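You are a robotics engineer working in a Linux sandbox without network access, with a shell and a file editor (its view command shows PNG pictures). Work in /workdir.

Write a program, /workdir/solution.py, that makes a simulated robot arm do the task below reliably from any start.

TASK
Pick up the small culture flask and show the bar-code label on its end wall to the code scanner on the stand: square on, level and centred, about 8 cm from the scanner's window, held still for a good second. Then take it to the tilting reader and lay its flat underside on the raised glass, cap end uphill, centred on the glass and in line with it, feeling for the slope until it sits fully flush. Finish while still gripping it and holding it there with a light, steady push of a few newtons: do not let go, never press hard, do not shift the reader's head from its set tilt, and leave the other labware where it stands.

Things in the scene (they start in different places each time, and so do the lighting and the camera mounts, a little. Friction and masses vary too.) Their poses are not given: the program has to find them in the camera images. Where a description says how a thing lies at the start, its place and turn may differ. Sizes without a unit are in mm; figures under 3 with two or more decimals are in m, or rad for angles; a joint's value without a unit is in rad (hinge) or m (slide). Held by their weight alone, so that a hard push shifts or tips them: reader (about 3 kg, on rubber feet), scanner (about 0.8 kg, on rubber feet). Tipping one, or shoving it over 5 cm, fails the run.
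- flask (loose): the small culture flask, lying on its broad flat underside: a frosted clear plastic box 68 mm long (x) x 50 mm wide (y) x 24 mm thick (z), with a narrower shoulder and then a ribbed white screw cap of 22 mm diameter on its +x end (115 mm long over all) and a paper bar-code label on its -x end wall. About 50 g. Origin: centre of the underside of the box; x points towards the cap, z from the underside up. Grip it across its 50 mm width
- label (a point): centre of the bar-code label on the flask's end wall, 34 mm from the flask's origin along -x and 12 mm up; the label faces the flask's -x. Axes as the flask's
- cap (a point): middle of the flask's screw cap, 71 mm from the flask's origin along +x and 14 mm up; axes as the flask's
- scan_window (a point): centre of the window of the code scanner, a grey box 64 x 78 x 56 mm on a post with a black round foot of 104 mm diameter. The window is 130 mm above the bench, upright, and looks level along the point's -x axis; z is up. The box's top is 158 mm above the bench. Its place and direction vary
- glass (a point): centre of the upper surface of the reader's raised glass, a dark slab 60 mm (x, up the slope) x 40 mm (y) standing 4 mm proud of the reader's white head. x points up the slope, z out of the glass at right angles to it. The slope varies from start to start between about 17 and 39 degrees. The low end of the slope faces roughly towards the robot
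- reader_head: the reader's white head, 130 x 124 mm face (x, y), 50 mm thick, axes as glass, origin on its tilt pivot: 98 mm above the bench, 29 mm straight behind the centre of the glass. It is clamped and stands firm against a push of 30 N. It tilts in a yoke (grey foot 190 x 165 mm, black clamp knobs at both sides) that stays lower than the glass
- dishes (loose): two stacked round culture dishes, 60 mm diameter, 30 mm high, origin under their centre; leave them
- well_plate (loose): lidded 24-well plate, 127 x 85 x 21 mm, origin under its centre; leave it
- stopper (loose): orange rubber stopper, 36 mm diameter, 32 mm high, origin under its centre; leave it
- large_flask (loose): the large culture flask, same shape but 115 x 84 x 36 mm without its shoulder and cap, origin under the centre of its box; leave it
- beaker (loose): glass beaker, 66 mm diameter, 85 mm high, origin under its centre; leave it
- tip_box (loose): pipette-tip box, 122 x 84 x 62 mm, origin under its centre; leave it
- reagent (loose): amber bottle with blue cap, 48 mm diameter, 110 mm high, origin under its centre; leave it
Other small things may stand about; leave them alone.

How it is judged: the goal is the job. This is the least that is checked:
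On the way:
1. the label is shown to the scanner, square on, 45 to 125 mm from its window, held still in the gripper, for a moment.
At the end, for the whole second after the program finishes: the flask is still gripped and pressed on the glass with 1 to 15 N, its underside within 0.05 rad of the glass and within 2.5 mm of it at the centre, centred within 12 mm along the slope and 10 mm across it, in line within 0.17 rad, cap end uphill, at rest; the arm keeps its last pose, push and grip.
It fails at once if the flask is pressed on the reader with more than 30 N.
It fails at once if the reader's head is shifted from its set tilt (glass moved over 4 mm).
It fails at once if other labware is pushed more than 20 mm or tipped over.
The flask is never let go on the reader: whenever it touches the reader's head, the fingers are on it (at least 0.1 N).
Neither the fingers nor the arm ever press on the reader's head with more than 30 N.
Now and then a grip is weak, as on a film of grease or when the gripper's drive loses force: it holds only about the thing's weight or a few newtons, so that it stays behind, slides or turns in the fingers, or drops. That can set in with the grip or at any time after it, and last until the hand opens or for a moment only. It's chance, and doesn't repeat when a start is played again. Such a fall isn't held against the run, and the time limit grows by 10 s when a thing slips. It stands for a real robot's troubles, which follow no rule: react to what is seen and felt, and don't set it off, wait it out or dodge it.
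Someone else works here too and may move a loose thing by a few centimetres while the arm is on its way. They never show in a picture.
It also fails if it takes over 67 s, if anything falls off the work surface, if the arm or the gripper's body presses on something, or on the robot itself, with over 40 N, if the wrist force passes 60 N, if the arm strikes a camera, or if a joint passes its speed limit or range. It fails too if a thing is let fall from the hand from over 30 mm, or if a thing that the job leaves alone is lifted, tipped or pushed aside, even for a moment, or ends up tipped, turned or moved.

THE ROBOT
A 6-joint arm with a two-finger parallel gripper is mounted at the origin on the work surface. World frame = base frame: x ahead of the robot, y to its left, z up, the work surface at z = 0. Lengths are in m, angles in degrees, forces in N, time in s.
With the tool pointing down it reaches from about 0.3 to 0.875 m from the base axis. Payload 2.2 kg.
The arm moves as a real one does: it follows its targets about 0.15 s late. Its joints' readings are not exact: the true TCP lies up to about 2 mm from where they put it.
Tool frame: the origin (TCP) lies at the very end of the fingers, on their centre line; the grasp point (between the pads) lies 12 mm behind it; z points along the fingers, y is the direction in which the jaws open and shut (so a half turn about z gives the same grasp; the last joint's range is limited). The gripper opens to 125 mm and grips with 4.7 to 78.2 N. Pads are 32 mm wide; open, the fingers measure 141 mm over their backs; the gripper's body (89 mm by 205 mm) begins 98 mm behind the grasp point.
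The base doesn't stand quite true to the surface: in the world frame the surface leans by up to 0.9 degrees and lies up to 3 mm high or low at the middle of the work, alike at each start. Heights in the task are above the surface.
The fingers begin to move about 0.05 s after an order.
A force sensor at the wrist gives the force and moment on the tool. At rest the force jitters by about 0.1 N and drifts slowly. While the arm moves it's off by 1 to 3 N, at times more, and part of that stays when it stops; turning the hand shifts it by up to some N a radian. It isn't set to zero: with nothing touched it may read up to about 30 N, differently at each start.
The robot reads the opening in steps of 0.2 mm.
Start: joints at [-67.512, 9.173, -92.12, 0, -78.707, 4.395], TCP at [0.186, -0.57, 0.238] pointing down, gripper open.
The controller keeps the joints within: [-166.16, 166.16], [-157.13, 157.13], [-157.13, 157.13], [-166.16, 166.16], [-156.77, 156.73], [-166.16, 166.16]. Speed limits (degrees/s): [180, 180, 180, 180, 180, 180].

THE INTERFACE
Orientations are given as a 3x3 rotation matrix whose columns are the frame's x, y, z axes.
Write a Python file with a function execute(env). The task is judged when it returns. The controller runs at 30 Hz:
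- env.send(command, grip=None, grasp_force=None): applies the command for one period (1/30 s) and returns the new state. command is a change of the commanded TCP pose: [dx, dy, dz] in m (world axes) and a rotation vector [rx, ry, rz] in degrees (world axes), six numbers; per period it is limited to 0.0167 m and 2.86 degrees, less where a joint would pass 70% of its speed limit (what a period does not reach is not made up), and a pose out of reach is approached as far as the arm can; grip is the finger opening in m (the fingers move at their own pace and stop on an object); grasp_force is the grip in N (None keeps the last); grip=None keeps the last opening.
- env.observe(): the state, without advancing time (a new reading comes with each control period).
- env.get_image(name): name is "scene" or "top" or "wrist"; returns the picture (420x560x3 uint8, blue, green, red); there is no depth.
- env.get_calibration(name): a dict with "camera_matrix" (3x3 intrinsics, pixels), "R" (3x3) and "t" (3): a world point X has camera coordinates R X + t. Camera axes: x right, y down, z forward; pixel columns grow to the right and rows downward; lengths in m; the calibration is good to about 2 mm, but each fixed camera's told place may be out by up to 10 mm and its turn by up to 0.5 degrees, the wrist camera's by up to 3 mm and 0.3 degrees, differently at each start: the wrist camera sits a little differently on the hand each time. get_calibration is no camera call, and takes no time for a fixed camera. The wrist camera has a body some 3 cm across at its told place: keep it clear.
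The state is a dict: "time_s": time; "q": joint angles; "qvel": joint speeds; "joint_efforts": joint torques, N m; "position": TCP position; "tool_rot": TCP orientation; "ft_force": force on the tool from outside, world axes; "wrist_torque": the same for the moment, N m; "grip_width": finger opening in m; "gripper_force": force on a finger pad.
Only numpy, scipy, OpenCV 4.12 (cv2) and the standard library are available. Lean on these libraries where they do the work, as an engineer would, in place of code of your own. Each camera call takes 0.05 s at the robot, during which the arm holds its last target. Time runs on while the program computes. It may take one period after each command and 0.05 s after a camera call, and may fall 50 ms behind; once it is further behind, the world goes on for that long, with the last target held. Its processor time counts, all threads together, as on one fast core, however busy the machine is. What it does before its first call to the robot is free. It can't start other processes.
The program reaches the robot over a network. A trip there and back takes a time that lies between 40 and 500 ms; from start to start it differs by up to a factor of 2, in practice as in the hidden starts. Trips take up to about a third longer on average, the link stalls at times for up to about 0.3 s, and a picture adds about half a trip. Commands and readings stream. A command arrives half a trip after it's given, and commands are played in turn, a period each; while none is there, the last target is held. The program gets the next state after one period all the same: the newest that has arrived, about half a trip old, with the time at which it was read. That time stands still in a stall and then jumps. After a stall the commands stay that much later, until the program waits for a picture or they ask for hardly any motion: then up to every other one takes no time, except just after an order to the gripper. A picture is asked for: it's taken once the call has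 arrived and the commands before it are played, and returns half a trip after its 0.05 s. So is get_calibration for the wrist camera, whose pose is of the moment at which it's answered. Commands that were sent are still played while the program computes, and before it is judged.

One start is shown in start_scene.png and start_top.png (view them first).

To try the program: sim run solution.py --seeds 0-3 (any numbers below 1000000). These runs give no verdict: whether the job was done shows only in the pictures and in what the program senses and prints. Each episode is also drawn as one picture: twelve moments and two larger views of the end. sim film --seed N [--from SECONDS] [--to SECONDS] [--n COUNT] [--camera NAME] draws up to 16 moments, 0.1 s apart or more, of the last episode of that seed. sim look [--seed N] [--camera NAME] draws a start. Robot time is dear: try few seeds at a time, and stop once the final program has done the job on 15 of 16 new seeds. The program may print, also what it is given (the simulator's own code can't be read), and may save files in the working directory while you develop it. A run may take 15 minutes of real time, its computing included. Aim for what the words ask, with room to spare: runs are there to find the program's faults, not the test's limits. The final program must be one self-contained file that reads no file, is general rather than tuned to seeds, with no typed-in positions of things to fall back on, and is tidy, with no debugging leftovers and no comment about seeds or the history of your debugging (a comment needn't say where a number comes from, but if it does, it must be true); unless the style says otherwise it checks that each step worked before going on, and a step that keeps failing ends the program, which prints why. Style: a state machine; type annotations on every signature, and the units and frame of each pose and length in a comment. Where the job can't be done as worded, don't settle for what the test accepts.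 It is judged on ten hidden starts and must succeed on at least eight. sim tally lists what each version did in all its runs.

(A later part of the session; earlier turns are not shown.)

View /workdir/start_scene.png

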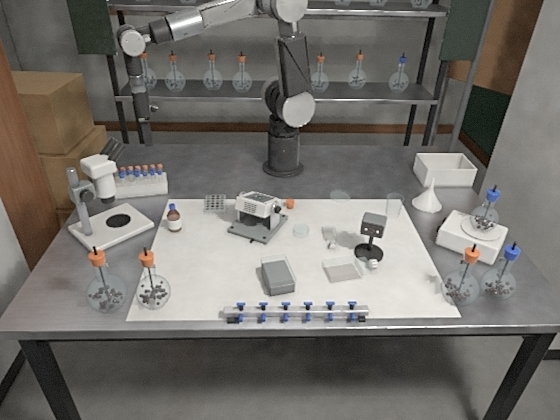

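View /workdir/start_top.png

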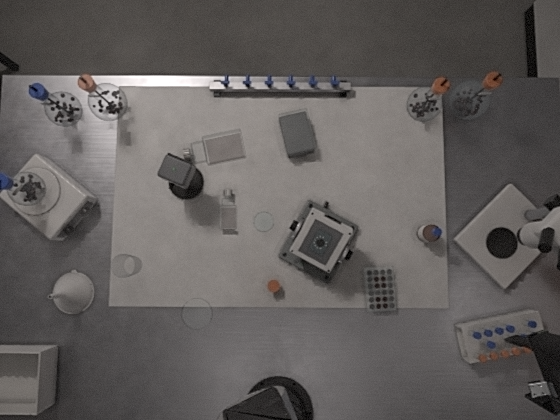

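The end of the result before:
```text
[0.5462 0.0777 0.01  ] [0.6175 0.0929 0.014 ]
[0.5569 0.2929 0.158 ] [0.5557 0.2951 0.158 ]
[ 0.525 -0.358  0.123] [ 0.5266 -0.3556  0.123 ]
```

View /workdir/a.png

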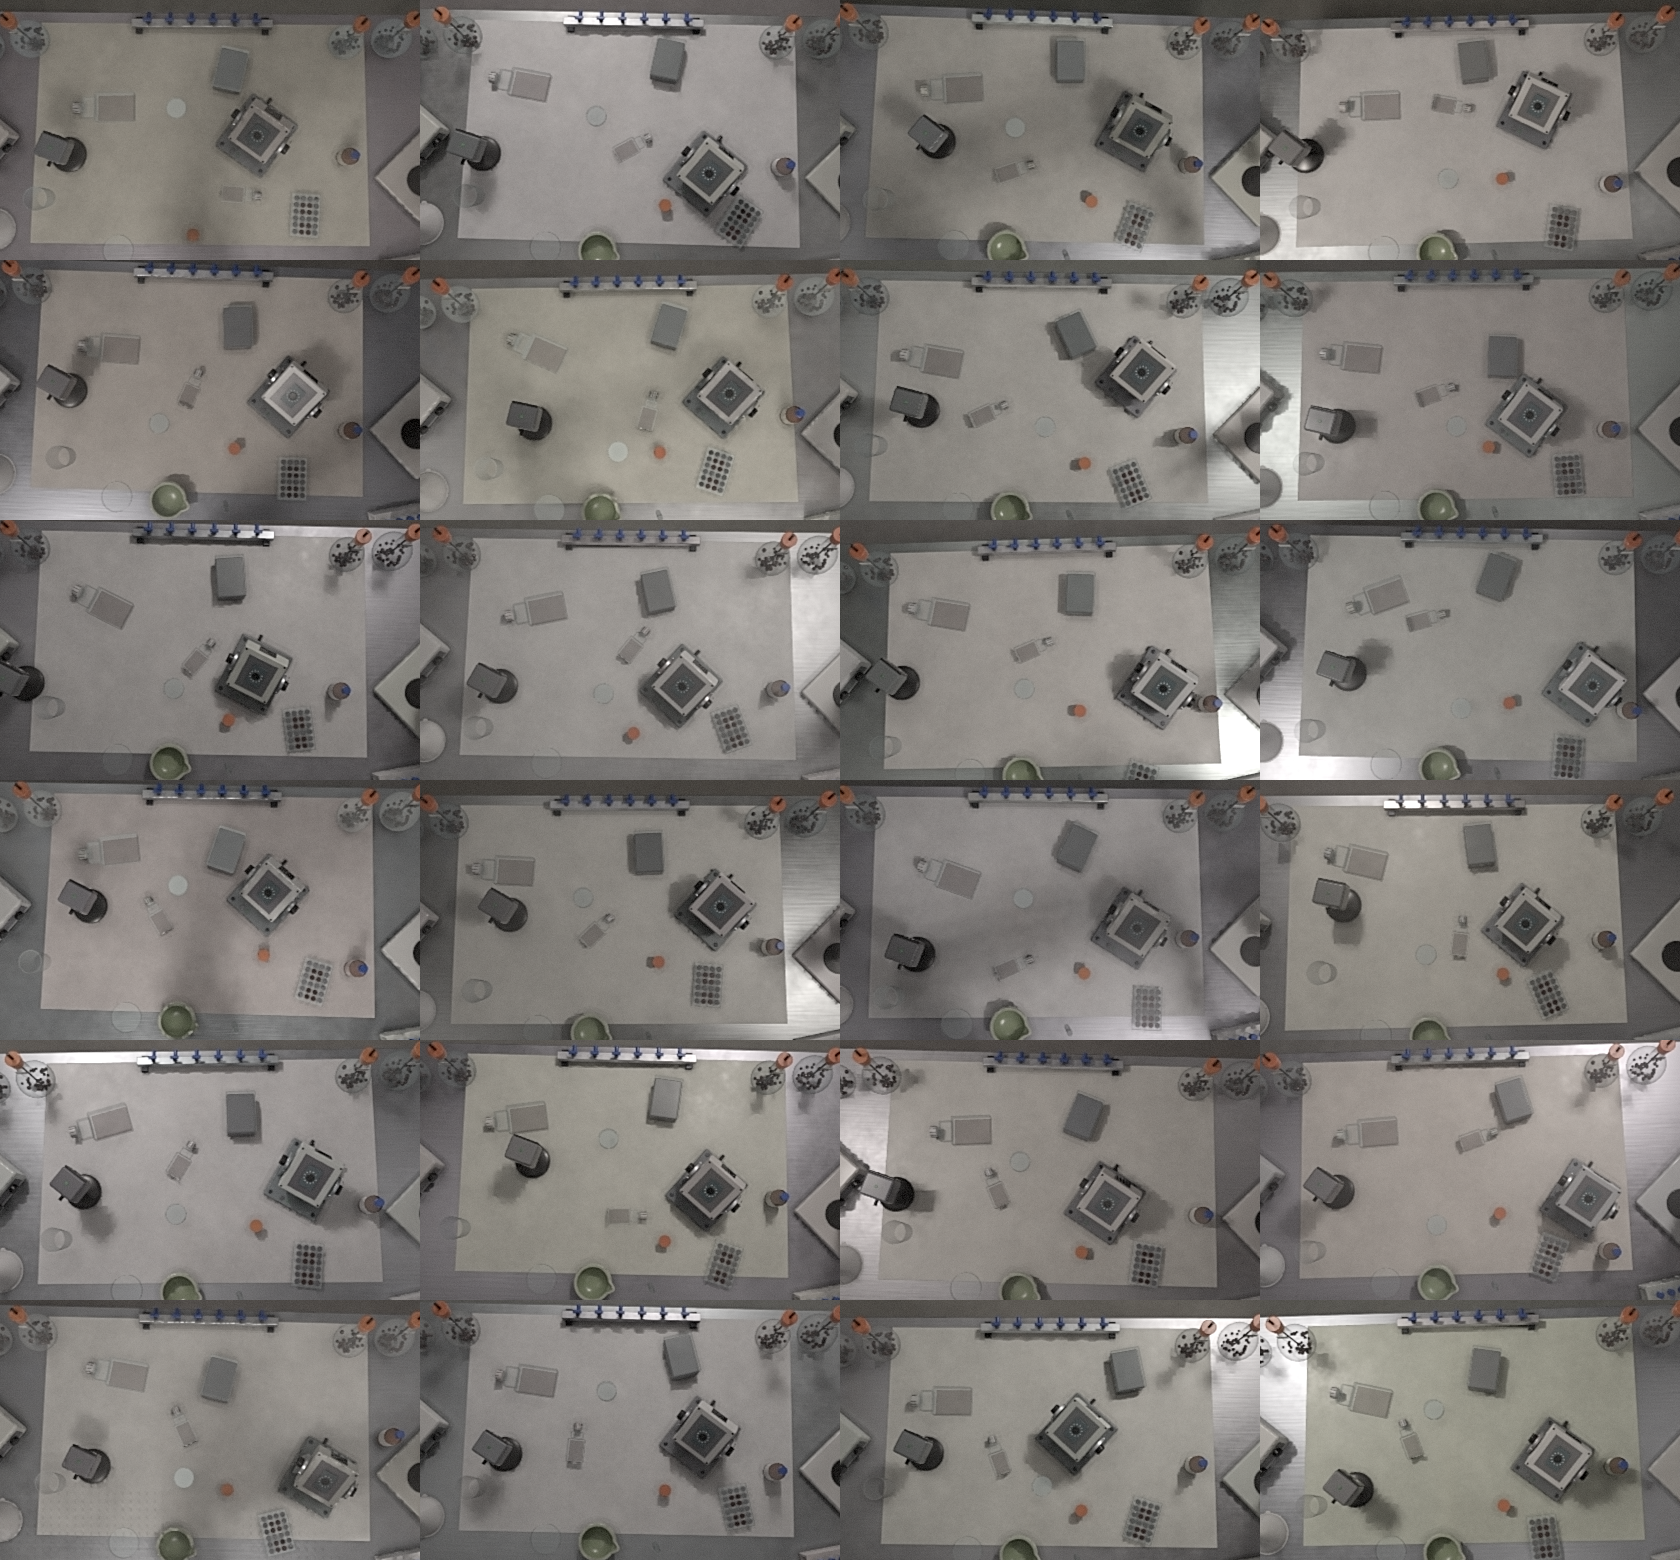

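```bash
cd /workdir; cat > e2.py <<'E'
import numpy as np,cv2,pickle,time
from scipy.spatial.transform import Rotation as Ro
np.set_printoptions(precision=4,suppress=True,linewidth=150)
def execute(env):
    D={'shots':[],'log':[]}
    for i in range(25): s=env.send(np.zeros(6))
    print(s['position'])
    Rz=lambda a:Ro.from_euler('z',a,degrees=True).as_matrix()
    Ry=lambda a:Ro.from_euler('y',a,degrees=True).as_matrix()
    DN=np.diag([1.,-1,-1])
    cur=[np.array([.1863,-.5704,.2385]),Rz(-71.907)@DN]
    def send(c,**k):
        s=env.send(c,**k);D['log'].append((s,cur[0].copy()));return s
    def go(p,R,T,shot=True):
        p=np.array(p);n=int(T*30);p0,R0=cur;rv=Ro.from_matrix(R@R0.T).as_rotvec(degrees=True);u0=0
        for i in range(1,n+1):
            x=i/n;u=3*x*x-2*x**3
            cur[0]=p0+(p-p0)*u
            s=send(np.r_[(p-p0)*(u-u0),rv*(u-u0)]);u0=u
        cur[:]=p,R
        for i in range(15):send(np.zeros(6))
        if shot: snap()
    def snap():
        im=env.get_image('wrist');c=env.get_calibration('wrist');s=env.observe();D['shots'].append(('wrist',im,c,s));print(len(D['shots'])-1,s['time_s'],s['q'],s['position']-cur[0],s['ft_force'],s['wrist_torque'],s['grip_width'],s['gripper_force'])
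    g=np.array([.526,-.357,.123])
    R=Rz(-42)@Ry(-28)@DN
    go(g-R[:,2]*.12-R[:,0]*.02,R,2)
    go(g-R[:,2]*.05-R[:,0]*.03,R,1)
    R=Rz(-42)@DN
    go(g-R[:,2]*.11-R[:,0]*.0,R,1.3)
    go([.53,.29,.24],Rz(-25)@DN,3)
    go([.63,.25,.20],Rz(-25)@Ry(25)@DN,1.5)
    f=np.array([.5462,.0777,0]);R=Rz(12)@DN
    go(f+[0,0,.2],R,1.5)
    go(f+[0,0,.1],R,.8)
    go(f+[0,0,.04],R,.8)
    go(f+[0,0,.008],R,.8)
    f0=np.mean([send(np.zeros(6))['ft_force'] for i in range(10)],0)
    D['t0']=len(D['log'])
    for i in range(150):
        cur[0]=cur[0]-[0,0,.00013];s=send([0,0,-.00013,0,0,0])
        if s['ft_force'][2]-f0[2]>3:break
    for i in range(30):s=send(np.zeros(6))
    z=s['position'][2];print('bench',z)
    go([f[0],f[1],z+.005],R,.5,False)
    D['t1']=len(D['log'])
    for i in range(45):send(np.zeros(6),grip=.03,grasp_force=25)
    snap()
    go(f+[0,0,.06],R,1)
    go(f+[0,0,.2],R,1)
    go([.66,.245,.125],Rz(-25)@DN,2)
    go([.6,0,.25],Rz(-25)@DN,1.5)
    R=Rz(-42)@Ry(-28)@DN
    go(g-R[:,2]*.1,R,2)
    go(g-R[:,2]*.025,R,1)
    pickle.dump(D,open('d/e2.pkl','wb'))
E
sim run e2.py --seeds 0
cat > m.py <<E
from u import *
D=pickle.load(open('d/e2.pkl','rb'))
a=[cv2.resize(x[1][:340],None,fx=1.6,fy=1.6,interpolation=cv2.INTER_CUBIC) for x in D['shots']]
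cv2.imwrite('a.png',grid(a[:8],2));cv2.imwrite('b.png',grid(a[8:],2))
for s,c in D['log'][D['t0']:D['t1']+45]:print(s['time_s'],c[2].round(5),s['position'][2].round(5),s['ft_force'],s['wrist_torque'],round(s['grip_width'],4),round(s['gripper_force'],2))
E
python3 m.py
```

View /workdir/a.png

View /workdir/b.png

```text
seed 0: ran (42.37 s)
  peaks (forces smoothed over 0.04 s; joint_speed as a share of its limit): {'wrist_N': 10.73, 'joint_speed': 0.27}
  printed:
    [ 0.1849 -0.5646  0.2292]
    0 3.6167 [ -22.1589  -21.0315 -128.424   -12.6461  -46.7439   26.4306] [-0.     -0.0001  0.    ] [  0.618    6.5359 -15.6464] [0.811  0.837  0.1242] 0.12509499999999998 0.0
    1 5.4667 [ -23.3642  -12.8818 -129.8383  -14.3702  -37.1792   28.1168] [ 0.      0.0001 -0.    ] [  0.6023   6.4503 -15.6085] [0.8075 0.841  0.1275] 0.12509499999999998 0.0
    2 7.6 [-30.0192  14.3082 -86.8002  -0.0088 -78.8968  11.9878] [-0.0001 -0.     -0.0001] [  0.0691   7.1507 -12.8541] [0.2103 0.101  0.0672] 0.12509499999999998 0.0
    3 11.45 [ 33.0351   9.7163 -91.3477  -0.0042 -78.9391  58.0511] [ 0.0001 -0.0001 -0.    ] [ -2.0246   6.1904 -12.9504] [0.1599 0.1516 0.063 ] 0.12509499999999998 0.0
    4 13.7917 [  16.0664   40.571   -57.1119   16.4436 -101.232    41.5978] [-0.     -0.0001 -0.0001] [ -1.8474   5.9388 -10.0239] [-0.1888 -0.6245 -0.0144] 0.12509499999999998 0.0
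    5 16.125 [  12.8803    3.7482 -102.1717    0.0059  -74.0764    0.8769] [0.0001 0.0001 0.0001] [ -4.1914   2.7798 -12.8903] [0.0129 0.1626 0.0502] 0.12509499999999998 0.0
    6 17.7667 [  12.8804    9.0712 -107.6716   -0.0106  -63.2327    0.8764] [0.0002 0.0001 0.0003] [ -4.7023   2.4825 -12.9376] [0.0154 0.156  0.0402] 0.12509499999999998 0.0
    7 19.4 [  12.8801   13.5817 -109.728     0.0004  -56.6853    0.8763] [0.0001 0.0001 0.    ] [ -4.4595   2.4314 -12.7669] [0.021  0.1696 0.0388] 0.12509499999999998 0.0
    8 21.025 [  12.8796   16.3592 -110.4035    0.0058  -53.2231    0.875 ] [0.0002 0.0001 0.0001] [ -4.332    2.7476 -12.6855] [0.0173 0.1566 0.0365] 0.12509499999999998 0.0
    bench 0.0012848337675188323
    9 27.45 [  12.881    16.5195 -110.4457   -0.0018  -53.046     0.8771] [-0.      0.0001 -0.0001] [ -4.5156   2.4565 -13.1433] [0.0095 0.171  0.0468] 0.050038 13.18109929561615
    10 29.2917 [  12.8779   11.9864 -109.1518   -0.0089  -58.8657    0.877 ] [ 0.0001  0.     -0.    ] [ -4.2362   2.4187 -13.4228] [0.0215 0.172  0.0341] 0.050038 13.18193256855011
    11 31.1583 [  12.878     3.7627 -102.1996    0.001   -74.0708    0.8769] [-0.0001  0.     -0.0003] [ -4.2949   2.8302 -13.3005] [0.028  0.1665 0.0436] 0.050038 13.181498050689697
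    12 34.0 [ 24.1068  27.7651 -81.3723   0.0014 -70.8265  49.1108] [0.0003 0.0001 0.0003] [ -1.7003   6.0377 -12.9896] [0.1676 0.1468 0.0575] 0.050038 13.18140596151352
    13 36.3333 [  4.4142   8.8819 -91.2225  -0.0236 -79.9004  29.3925] [ 0.0001  0.0001 -0.0001] [ -1.821    6.3014 -13.1346] [0.1698 0.1556 0.0566] 0.050038 13.181198984384537
    14 39.1833 [ -23.4208  -16.2094 -125.6457  -12.3251  -44.4502   25.3827] [0.0002 0.0001 0.0003] [  0.6931   6.7396 -15.9759] [0.8616 0.8994 0.1336] 0.050038 13.181476145982742
    15 41.0083 [ -24.9349   -6.3587 -125.0786  -13.8535  -35.1146   26.559 ] [0.0002 0.0001 0.0002] [  0.6486   6.7954 -15.9814] [0.8734 0.8936 0.1261] 0.050038 13.1817926466465
seed 0 drawn, picture: /workdir/pics/film_2_0.png
1 run
21.4 0.00787 0.00789 [ -4.2872   2.8451 -12.5926] [0.0205 0.1592 0.0358] 0.1251 0.0
21.4333 0.00774 0.00789 [ -4.3914   2.6177 -12.6381] [0.0293 0.1504 0.0407] 0.1251 0.0
21.4667 0.00761 0.00791 [ -4.4438   2.6001 -12.6675] [0.0191 0.1473 0.0343] 0.1251 0.0
21.4917 0.00748 0.0079 [ -4.431    2.7542 -12.6068] [0.0303 0.1506 0.0427] 0.1251 0.0
21.5333 0.00735 0.0079 [ -4.389    2.8854 -12.4766] [0.0341 0.148  0.0414] 0.1251 0.0
21.5583 0.00722 0.0079 [ -4.3727   2.7649 -12.556 ] [0.031  0.1563 0.0432] 0.1251 0.0
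21.6 0.00709 0.00786 [ -4.2067   2.6087 -12.4721] [0.0287 0.1637 0.0325] 0.1251 0.0
21.625 0.00696 0.00783 [ -4.4143   2.7328 -12.4667] [0.0252 0.1659 0.0367] 0.1251 0.0
21.6583 0.00683 0.00775 [ -4.3147   2.9068 -12.7781] [0.0418 0.1506 0.0444] 0.1251 0.0
21.6917 0.0067 0.00764 [ -4.4296   2.8163 -12.4694] [0.0174 0.1529 0.038 ] 0.1251 0.0
21.725 0.00657 0.00752 [ -4.2358   2.6958 -12.49  ] [0.0271 0.1606 0.0477] 0.1251 0.0
21.75 0.00644 0.00742 [ -4.3884   3.155  -12.7652] [0.0323 0.1543 0.0443] 0.1251 0.0
21.8 0.00631 0.00724 [ -4.2221   2.8085 -12.6415] [0.0175 0.1578 0.0313] 0.1251 0.0
21.8333 0.00618 0.00715 [ -4.1012   2.9162 -12.6192] [0.033  0.1532 0.0418] 0.1251 0.0
21.8667 0.00605 0.00701 [ -4.1261   2.7648 -12.2965] [0.0317 0.1537 0.0326] 0.1251 0.0
21.8833 0.00592 0.00699 [ -4.3261   2.6998 -12.3508] [0.0286 0.1552 0.0398] 0.1251 0.0
21.925 0.00579 0.00684 [ -4.3011   2.889  -12.3608] [0.0132 0.1619 0.0414] 0.1251 0.0
21.9667 0.00566 0.00668 [ -4.2517   2.8117 -12.3498] [0.0332 0.137  0.0347] 0.1251 0.0
21.9917 0.00553 0.00655 [ -4.2584   2.6072 -12.392 ] [0.0294 0.1556 0.0389] 0.1251 0.0
22.0333 0.0054 0.00633 [ -4.4295   2.813  -12.4088] [0.0234 0.1675 0.0419] 0.1251 0.0
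22.0667 0.00527 0.00613 [ -4.1858   2.6699 -12.3314] [0.0217 0.161  0.0439] 0.1251 0.0
22.1 0.00514 0.00598 [ -4.4521   2.5982 -12.371 ] [0.023  0.1695 0.0505] 0.1251 0.0
22.1333 0.00501 0.00591 [ -4.3732   2.6496 -12.5547] [0.0298 0.1551 0.0354] 0.1251 0.0
22.1667 0.00488 0.00579 [ -4.4299   2.7735 -12.6829] [0.0224 0.1627 0.0305] 0.1251 0.0
22.2 0.00475 0.00569 [ -4.3104   2.7487 -12.6908] [0.027  0.1562 0.0425] 0.1251 0.0
22.2333 0.00462 0.00556 [ -4.6012   2.7    -12.4132] [0.033  0.1647 0.0462] 0.1251 0.0
22.2667 0.00449 0.00545 [ -4.3415   2.8019 -12.41  ] [0.0318 0.1632 0.0402] 0.1251 0.0
22.2917 0.00436 0.00534 [ -4.4183   2.6649 -12.752 ] [0.023  0.1672 0.034 ] 0.1251 0.0
22.3333 0.00423 0.00519 [ -4.1898   2.9175 -12.5325] [0.0372 0.1549 0.0416] 0.1251 0.0
22.3667 0.0041 0.00505 [ -4.3536   3.1464 -12.542 ] [0.0258 0.1595 0.038 ] 0.1251 0.0
22.4 0.00397 0.00495 [ -4.4757   2.8573 -12.5866] [0.0339 0.1504 0.0362] 0.1251 0.0
22.425 0.00384 0.00483 [ -4.1816   2.8467 -12.5074] [0.038  0.1541 0.0418] 0.1251 0.0
22.4667 0.00371 0.00467 [ -4.5365   2.8005 -12.7473] [0.0308 0.1603 0.044 ] 0.1251 0.0
22.5 0.00358 0.00456 [ -4.3805   2.7676 -12.5667] [0.0425 0.1582 0.0375] 0.1251 0.0
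22.525 0.00345 0.00445 [ -4.3536   2.8091 -12.6949] [0.0266 0.1475 0.0455] 0.1251 0.0
22.5583 0.00332 0.00433 [ -4.3141   2.5792 -12.6   ] [0.0217 0.1585 0.0297] 0.1251 0.0
22.6 0.00319 0.00415 [ -4.5881   2.8236 -12.5194] [0.0242 0.1476 0.0505] 0.1251 0.0
22.6333 0.00306 0.00403 [ -4.5128   2.5496 -12.7153] [0.0339 0.1665 0.0367] 0.1251 0.0
22.6667 0.00293 0.00387 [ -4.5139   2.5434 -12.5925] [0.0241 0.1598 0.0512] 0.1251 0.0
22.7 0.0028 0.00375 [ -4.3958   2.7985 -12.6823] [0.024  0.1584 0.0477] 0.1251 0.0
22.725 0.00267 0.00366 [ -4.4659   2.516  -12.6913] [0.0262 0.1546 0.0504] 0.1251 0.0
22.7583 0.00254 0.00355 [ -4.6012   2.7421 -12.5005] [0.0233 0.1672 0.0353] 0.1251 0.0
22.8 0.00241 0.00335 [ -4.3379   2.7852 -12.7852] [0.0434 0.1467 0.0442] 0.1251 0.0
22.8333 0.00228 0.00324 [ -4.0736   2.9242 -12.5734] [0.0267 0.1561 0.0483] 0.1251 0.0
22.8667 0.00215 0.00312 [ -3.9168   3.0463 -12.6668] [0.0352 0.1659 0.048 ] 0.1251 0.0
22.8917 0.00202 0.00302 [ -4.1325   3.0271 -12.531 ] [0.0271 0.1545 0.0465] 0.1251 0.0
22.9333 0.00189 0.00286 [ -4.4899   3.0759 -12.6034] [0.0282 0.1459 0.0426] 0.1251 0.0
22.9583 0.00176 0.00279 [ -4.7036   2.9623 -12.7583] [0.0288 0.1482 0.0527] 0.1251 0.0
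22.9917 0.00163 0.00265 [ -4.5464   2.8889 -12.7012] [0.0241 0.145  0.0523] 0.1251 0.0
23.025 0.0015 0.0025 [ -4.4997   2.7716 -12.6107] [0.0222 0.1626 0.0288] 0.1251 0.0
23.0583 0.00137 0.00237 [ -4.5813   2.4707 -12.4133] [0.0184 0.1542 0.0486] 0.1251 0.0
23.1 0.00124 0.00222 [ -4.4848   2.8373 -12.5736] [0.0153 0.1519 0.0342] 0.1251 0.0
23.125 0.00111 0.0021 [ -4.4971   2.6113 -12.3385] [0.0256 0.1648 0.0361] 0.1251 0.0
23.1583 0.00098 0.00197 [ -4.5861   2.7458 -12.5079] [0.0264 0.1473 0.0445] 0.1251 0.0
23.2 0.00085 0.00181 [ -4.6431   2.7271 -12.5817] [0.0235 0.1559 0.049 ] 0.1251 0.0
23.225 0.00072 0.00174 [ -4.6581   2.9055 -12.6207] [0.0229 0.1615 0.0435] 0.1251 0.0
23.2667 0.00059 0.00156 [ -4.4307   2.632  -12.6371] [0.0207 0.1692 0.0481] 0.1251 0.0
23.3 0.00046 0.00145 [ -4.394    2.7498 -12.4493] [0.0204 0.157  0.0391] 0.1251 0.05
23.3333 0.00033 0.0014 [ -4.7362   2.9337 -11.2337] [-0.0269  0.2383  0.0259] 0.1251 0.72
23.3583 0.0002 0.00138 [ -4.6525   2.7186 -11.3718] [-0.0564  0.2733 -0.005 ] 0.1251 0.48
23.3917 7e-05 0.00138 [-5.1605  3.1298 -9.8628] [-0.0807  0.3279  0.0041] 0.1251 1.44
23.425 -6e-05 0.00134 [-5.2244  3.3415 -8.1904] [-0.1067  0.3855 -0.0068] 0.1251 2.29
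23.4583 -6e-05 0.00135 [-5.4852  2.9285 -8.44  ] [-0.1836  0.4735 -0.046 ] 0.1251 1.84
23.4917 -6e-05 0.00132 [-5.8085  3.5555 -7.0655] [-0.2029  0.5716 -0.0654] 0.1251 2.72
23.5333 -6e-05 0.0013 [-6.4733  3.7087 -5.5676] [-0.2646  0.6582 -0.0789] 0.1251 3.6
23.5583 -6e-05 0.0013 [-6.39    3.5802 -4.5484] [-0.2851  0.6987 -0.0931] 0.1251 4.1
23.6 -6e-05 0.00129 [-6.6663  3.7866 -3.4849] [-0.3298  0.7622 -0.1184] 0.1251 4.58
23.625 -6e-05 0.00129 [-6.7168  3.5166 -3.4244] [-0.3541  0.793  -0.1342] 0.1251 4.57
23.6667 -6e-05 0.00129 [-7.3559  3.679  -2.9204] [-0.3612  0.8285 -0.1265] 0.1251 4.91
23.7 -6e-05 0.0013 [-7.2432  3.7207 -2.0654] [-0.3755  0.8512 -0.1331] 0.1251 5.18
23.725 -6e-05 0.00127 [-7.2603  3.7221 -2.1595] [-0.3743  0.8555 -0.1295] 0.1251 5.22
23.7583 -6e-05 0.00126 [-7.1045  3.7077 -2.2305] [-0.3973  0.8614 -0.1333] 0.1251 5.18
23.7917 -6e-05 0.00129 [-7.3032  3.7812 -2.073 ] [-0.3792  0.8623 -0.1427] 0.1251 5.22
23.8333 -6e-05 0.00126 [-7.2077  3.6442 -2.0966] [-0.3831  0.8708 -0.1358] 0.1251 5.24
23.8583 -6e-05 0.00128 [-7.3172  3.7084 -2.1075] [-0.392   0.8757 -0.149 ] 0.1251 5.28
23.9 -6e-05 0.00127 [-7.2299  3.8497 -2.0196] [-0.3788  0.8673 -0.1358] 0.1251 5.28
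23.9333 -6e-05 0.00128 [-7.1969  3.754  -2.1609] [-0.3892  0.8693 -0.1312] 0.1251 5.27
23.9667 -6e-05 0.00127 [-7.3199  3.8051 -2.0895] [-0.3861  0.8693 -0.144 ] 0.1251 5.26
23.9917 -6e-05 0.00129 [-7.2951  3.7455 -2.0396] [-0.3871  0.8704 -0.139 ] 0.1251 5.27
24.025 -6e-05 0.00129 [-7.3052  3.8408 -2.0534] [-0.3736  0.8758 -0.1334] 0.1251 5.28
24.0583 -6e-05 0.00128 [-7.2985  3.6901 -2.1172] [-0.3932  0.8801 -0.1283] 0.1251 5.27
24.0583 -6e-05 0.00128 [-7.2985  3.6901 -2.1172] [-0.3932  0.8801 -0.1283] 0.1251 5.27
24.0583 -6e-05 0.00128 [-7.2985  3.6901 -2.1172] [-0.3932  0.8801 -0.1283] 0.1251 5.27
24.0583 -6e-05 0.00128 [-7.2985  3.6901 -2.1172] [-0.3932  0.8801 -0.1283] 0.1251 5.27
24.0583 -6e-05 0.00128 [-7.2985  3.6901 -2.1172] [-0.3932  0.8801 -0.1283] 0.1251 5.27
24.0583 -6e-05 0.00128 [-7.2985  3.6901 -2.1172] [-0.3932  0.8801 -0.1283] 0.1251 5.27
24.0583 -6e-05 0.00128 [-7.2985  3.6901 -2.1172] [-0.3932  0.8801 -0.1283] 0.1251 5.27
24.0583 -6e-05 0.00128 [-7.2985  3.6901 -2.1172] [-0.3932  0.8801 -0.1283] 0.1251 5.27
24.3167 -6e-05 0.00126 [-7.2991  3.8284 -2.1782] [-0.3927  0.8701 -0.15  ] 0.1251 5.27
24.3667 -6e-05 0.00127 [-7.3202  3.9243 -2.0875] [-0.3805  0.8711 -0.139 ] 0.1251 5.27
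24.4 -6e-05 0.00128 [-7.2839  3.6812 -2.1731] [-0.3974  0.8678 -0.1324] 0.1251 5.27
24.425 -6e-05 0.00128 [-7.216   3.7313 -2.0005] [-0.3805  0.8714 -0.1316] 0.1251 5.27
24.4667 2e-05 0.00129 [-7.2795  3.7497 -2.0642] [-0.3883  0.8792 -0.1392] 0.1251 5.27
24.4833 0.00025 0.00128 [-7.1767  3.8288 -2.3812] [-0.3855  0.8815 -0.1311] 0.1251 5.27
24.5333 0.0006 0.00127 [-7.2715  3.6432 -2.0611] [-0.3969  0.8754 -0.1432] 0.1251 5.27
24.5667 0.00105 0.00125 [-7.2627  3.7488 -2.1921] [-0.3907  0.8646 -0.1352] 0.1251 5.27
24.6 0.00158 0.00128 [-7.1949  3.7671 -2.0715] [-0.3853  0.8708 -0.1395] 0.1251 5.27
24.6333 0.00217 0.00127 [-7.3378  3.7692 -2.2521] [-0.3831  0.8712 -0.1388] 0.1251 5.27
24.6667 0.0028 0.00126 [-7.3325  3.752  -2.1925] [-0.3911  0.8798 -0.1419] 0.1251 5.27
24.6917 0.00343 0.00128 [-7.2557  3.7082 -2.0834] [-0.3892  0.8813 -0.1422] 0.1251 5.27
24.7167 0.00405 0.00126 [-7.3211  3.6956 -2.1951] [-0.3981  0.8767 -0.1446] 0.1251 5.27
24.7583 0.00464 0.00128 [-7.4158  3.8406 -2.1078] [-0.3883  0.8818 -0.1335] 0.1251 5.27
24.7917 0.00517 0.00128 [-7.2692  3.4747 -2.6028] [-0.3821  0.8541 -0.1251] 0.1251 5.01
24.8333 0.00562 0.0013 [-6.7984  3.4265 -5.2556] [-0.299   0.7532 -0.1157] 0.1251 3.72
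24.8583 0.00598 0.00133 [-5.8562  3.0612 -7.554 ] [-0.2212  0.6057 -0.0749] 0.1251 2.57
24.9 0.0062 0.00142 [ -5.0388   2.5993 -11.6356] [-0.058   0.34    0.0125] 0.1251 0.53
24.9333 0.00628 0.00155 [ -4.2552   2.7975 -13.3462] [0.0161 0.1198 0.0379] 0.1251 0.0
24.9583 0.00628 0.00187 [ -4.6683   2.8886 -13.1555] [0.0288 0.1618 0.0484] 0.1251 0.0
24.9917 0.00628 0.0025 [ -4.764    2.0288 -12.9515] [0.0137 0.1503 0.0491] 0.1251 0.0
25.025 0.00628 0.00318 [ -4.1247   2.4829 -12.9455] [0.0247 0.1566 0.0479] 0.1251 0.0
25.0667 0.00628 0.0039 [ -3.9571   2.7501 -12.6213] [0.0325 0.1356 0.0412] 0.1251 0.0
25.1 0.00628 0.00434 [ -4.5779   2.5827 -12.7137] [0.0211 0.1736 0.0414] 0.1251 0.0
25.125 0.00628 0.00461 [ -4.6263   2.4561 -12.7149] [0.0148 0.1636 0.0352] 0.1251 0.0
25.1667 0.00628 0.00498 [ -4.3823   2.5732 -12.7498] [0.0298 0.164  0.0268] 0.1251 0.0
25.2 0.00628 0.00516 [ -4.2142   2.5698 -12.5304] [0.0273 0.1459 0.047 ] 0.1251 0.0
25.225 0.00628 0.0053 [ -4.1009   2.4667 -12.7175] [0.024  0.1565 0.041 ] 0.1251 0.0
25.2667 0.00628 0.00537 [ -4.3314   2.3507 -12.889 ] [0.0179 0.1572 0.0517] 0.1251 0.0
25.3 0.00628 0.0054 [ -4.3856   2.4974 -12.7454] [0.0202 0.1534 0.0352] 0.1251 0.0
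25.3333 0.00628 0.00543 [ -4.5506   2.7008 -12.8696] [0.0304 0.1608 0.042 ] 0.1251 0.0
25.3667 0.00628 0.00547 [ -4.5023   2.6998 -12.7035] [0.0303 0.1518 0.0375] 0.1251 0.0
25.4 0.00628 0.00548 [ -4.3652   2.5656 -12.7647] [0.0276 0.1597 0.0373] 0.1251 0.0
25.4333 0.00628 0.00556 [ -4.3655   2.7181 -12.7208] [0.0172 0.163  0.0457] 0.1251 0.0
25.4667 0.00628 0.00557 [ -4.4097   2.7089 -12.9054] [0.0139 0.1716 0.0436] 0.1251 0.0
25.4917 0.00628 0.00563 [ -4.1208   2.9075 -12.8881] [0.0204 0.1649 0.0447] 0.1251 0.0
25.5333 0.00628 0.00577 [ -4.4014   2.5203 -12.7276] [0.0238 0.157  0.0503] 0.1251 0.0
25.5667 0.00628 0.0059 [ -4.1877   2.4556 -12.9999] [0.0308 0.1547 0.0341] 0.1251 0.0
25.6 0.00628 0.00599 [ -4.2459   2.3507 -12.8132] [0.0255 0.1546 0.038 ] 0.1251 0.0
25.6333 0.00628 0.00607 [ -4.3914   2.5202 -12.5698] [0.0409 0.1531 0.0476] 0.1231 0.0
25.6667 0.00628 0.00612 [ -4.3777   2.5702 -12.6529] [0.0199 0.1548 0.0396] 0.1174 0.0
25.6917 0.00628 0.00611 [ -4.5244   2.664  -12.5474] [0.0234 0.1579 0.0408] 0.1119 0.0
25.7333 0.00628 0.00615 [ -4.5151   2.6238 -12.4021] [0.0268 0.168  0.0453] 0.1017 0.0
25.75 0.00628 0.00619 [ -4.4513   2.5745 -12.4236] [0.0285 0.1489 0.0588] 0.0973 0.0
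25.8 0.00628 0.00619 [ -4.6029   2.5659 -12.6658] [0.0358 0.1493 0.0339] 0.0839 0.0
25.825 0.00628 0.00618 [ -4.5219   2.5699 -12.7494] [0.0261 0.1626 0.0412] 0.077 0.0
25.8583 0.00628 0.00618 [ -4.4346   2.7611 -12.5789] [0.0337 0.1661 0.0502] 0.068 0.0
25.9 0.00628 0.00621 [ -4.3856   2.7759 -12.6951] [0.0254 0.1488 0.0439] 0.0565 0.0
25.9333 0.00628 0.00624 [ -4.3059   2.4426 -12.8512] [0.0199 0.1751 0.0496] 0.0498 24.78
25.9667 0.00628 0.00622 [ -4.5118   2.5573 -12.5824] [0.0359 0.1324 0.0374] 0.0498 24.96
26.0 0.00628 0.00621 [ -4.2884   2.6922 -12.7709] [0.0539 0.1571 0.0432] 0.0498 24.96
26.025 0.00628 0.00621 [ -4.5266   2.7573 -12.7356] [0.0399 0.1551 0.0479] 0.0498 24.97
26.0667 0.00628 0.00623 [ -4.3431   2.5507 -12.6368] [0.0385 0.1578 0.0431] 0.0498 24.96
26.1 0.00628 0.00624 [ -4.4544   2.6034 -12.6113] [0.0412 0.1469 0.0437] 0.0498 24.97
26.1333 0.00628 0.00622 [ -4.5006   2.5584 -12.9831] [0.0213 0.1508 0.0439] 0.0498 16.42
26.1583 0.00628 0.00624 [ -4.3811   2.4664 -12.9829] [0.0174 0.1599 0.0515] 0.05 14.21
26.2 0.00628 0.00623 [ -4.56     2.5132 -12.8276] [0.0231 0.152  0.0454] 0.05 13.35
26.2333 0.00628 0.00624 [ -4.3621   2.4557 -12.8008] [0.0101 0.1607 0.0423] 0.05 13.22
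26.2583 0.00628 0.00625 [ -4.3539   2.6024 -12.7973] [0.0215 0.1546 0.0373] 0.05 13.2
26.2917 0.00628 0.00625 [ -4.3415   2.6135 -13.069 ] [0.027  0.1648 0.0402] 0.05 13.18
26.325 0.00628 0.00621 [ -4.5227   2.5494 -12.8904] [0.0202 0.1619 0.0511] 0.05 13.18
26.3667 0.00628 0.00622 [ -4.4322   2.4591 -12.8676] [0.0088 0.1635 0.0372] 0.05 13.18
26.3917 0.00628 0.00623 [ -4.3756   2.7228 -12.765 ] [0.0222 0.15   0.0477] 0.05 13.18
26.4333 0.00628 0.00624 [ -4.3836   2.6258 -12.9705] [0.0159 0.1592 0.0349] 0.05 13.18
26.4583 0.00628 0.0062 [ -4.4897   2.6659 -12.7977] [0.0089 0.1598 0.0461] 0.05 13.18
26.4917 0.00628 0.00623 [ -4.3423   2.6688 -12.8889] [0.0214 0.1631 0.0393] 0.05 13.18
26.5333 0.00628 0.00623 [ -4.3441   2.5275 -12.899 ] [0.0191 0.1592 0.0436] 0.05 13.18
26.5667 0.00628 0.00623 [ -4.4751   2.5261 -12.8755] [0.0078 0.1688 0.0465] 0.05 13.18
26.6 0.00628 0.00622 [ -4.5128   2.4785 -12.991 ] [0.0083 0.159  0.041 ] 0.05 13.18
26.6333 0.00628 0.00625 [ -4.3667   2.634  -13.1497] [0.0142 0.1629 0.0284] 0.05 13.18
26.6667 0.00628 0.00625 [ -4.3598   2.5573 -13.0187] [0.0119 0.1659 0.0338] 0.05 13.18
26.6917 0.00628 0.00623 [ -4.3765   2.6343 -12.9318] [0.0158 0.179  0.0377] 0.05 13.18
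26.7333 0.00628 0.00625 [ -4.4148   2.5701 -12.9892] [0.0115 0.1683 0.034 ] 0.05 13.18
26.7667 0.00628 0.00623 [ -4.3277   2.4546 -13.1063] [0.0243 0.1701 0.0424] 0.05 13.18
26.7917 0.00628 0.00625 [ -4.5269   2.6086 -13.1554] [0.0109 0.1798 0.0384] 0.05 13.18
26.8333 0.00628 0.00623 [ -4.4517   2.6023 -12.8592] [0.0078 0.1729 0.0492] 0.05 13.18
26.8667 0.00628 0.00624 [ -4.5425   2.4779 -13.0783] [0.02   0.1827 0.0367] 0.05 13.18
26.9 0.00628 0.00621 [ -4.534    2.3755 -12.9628] [0.0053 0.174  0.0467] 0.05 13.18
26.9167 0.00628 0.00624 [ -4.4155   2.5281 -13.0569] [0.0093 0.1762 0.0381] 0.05 13.18
```

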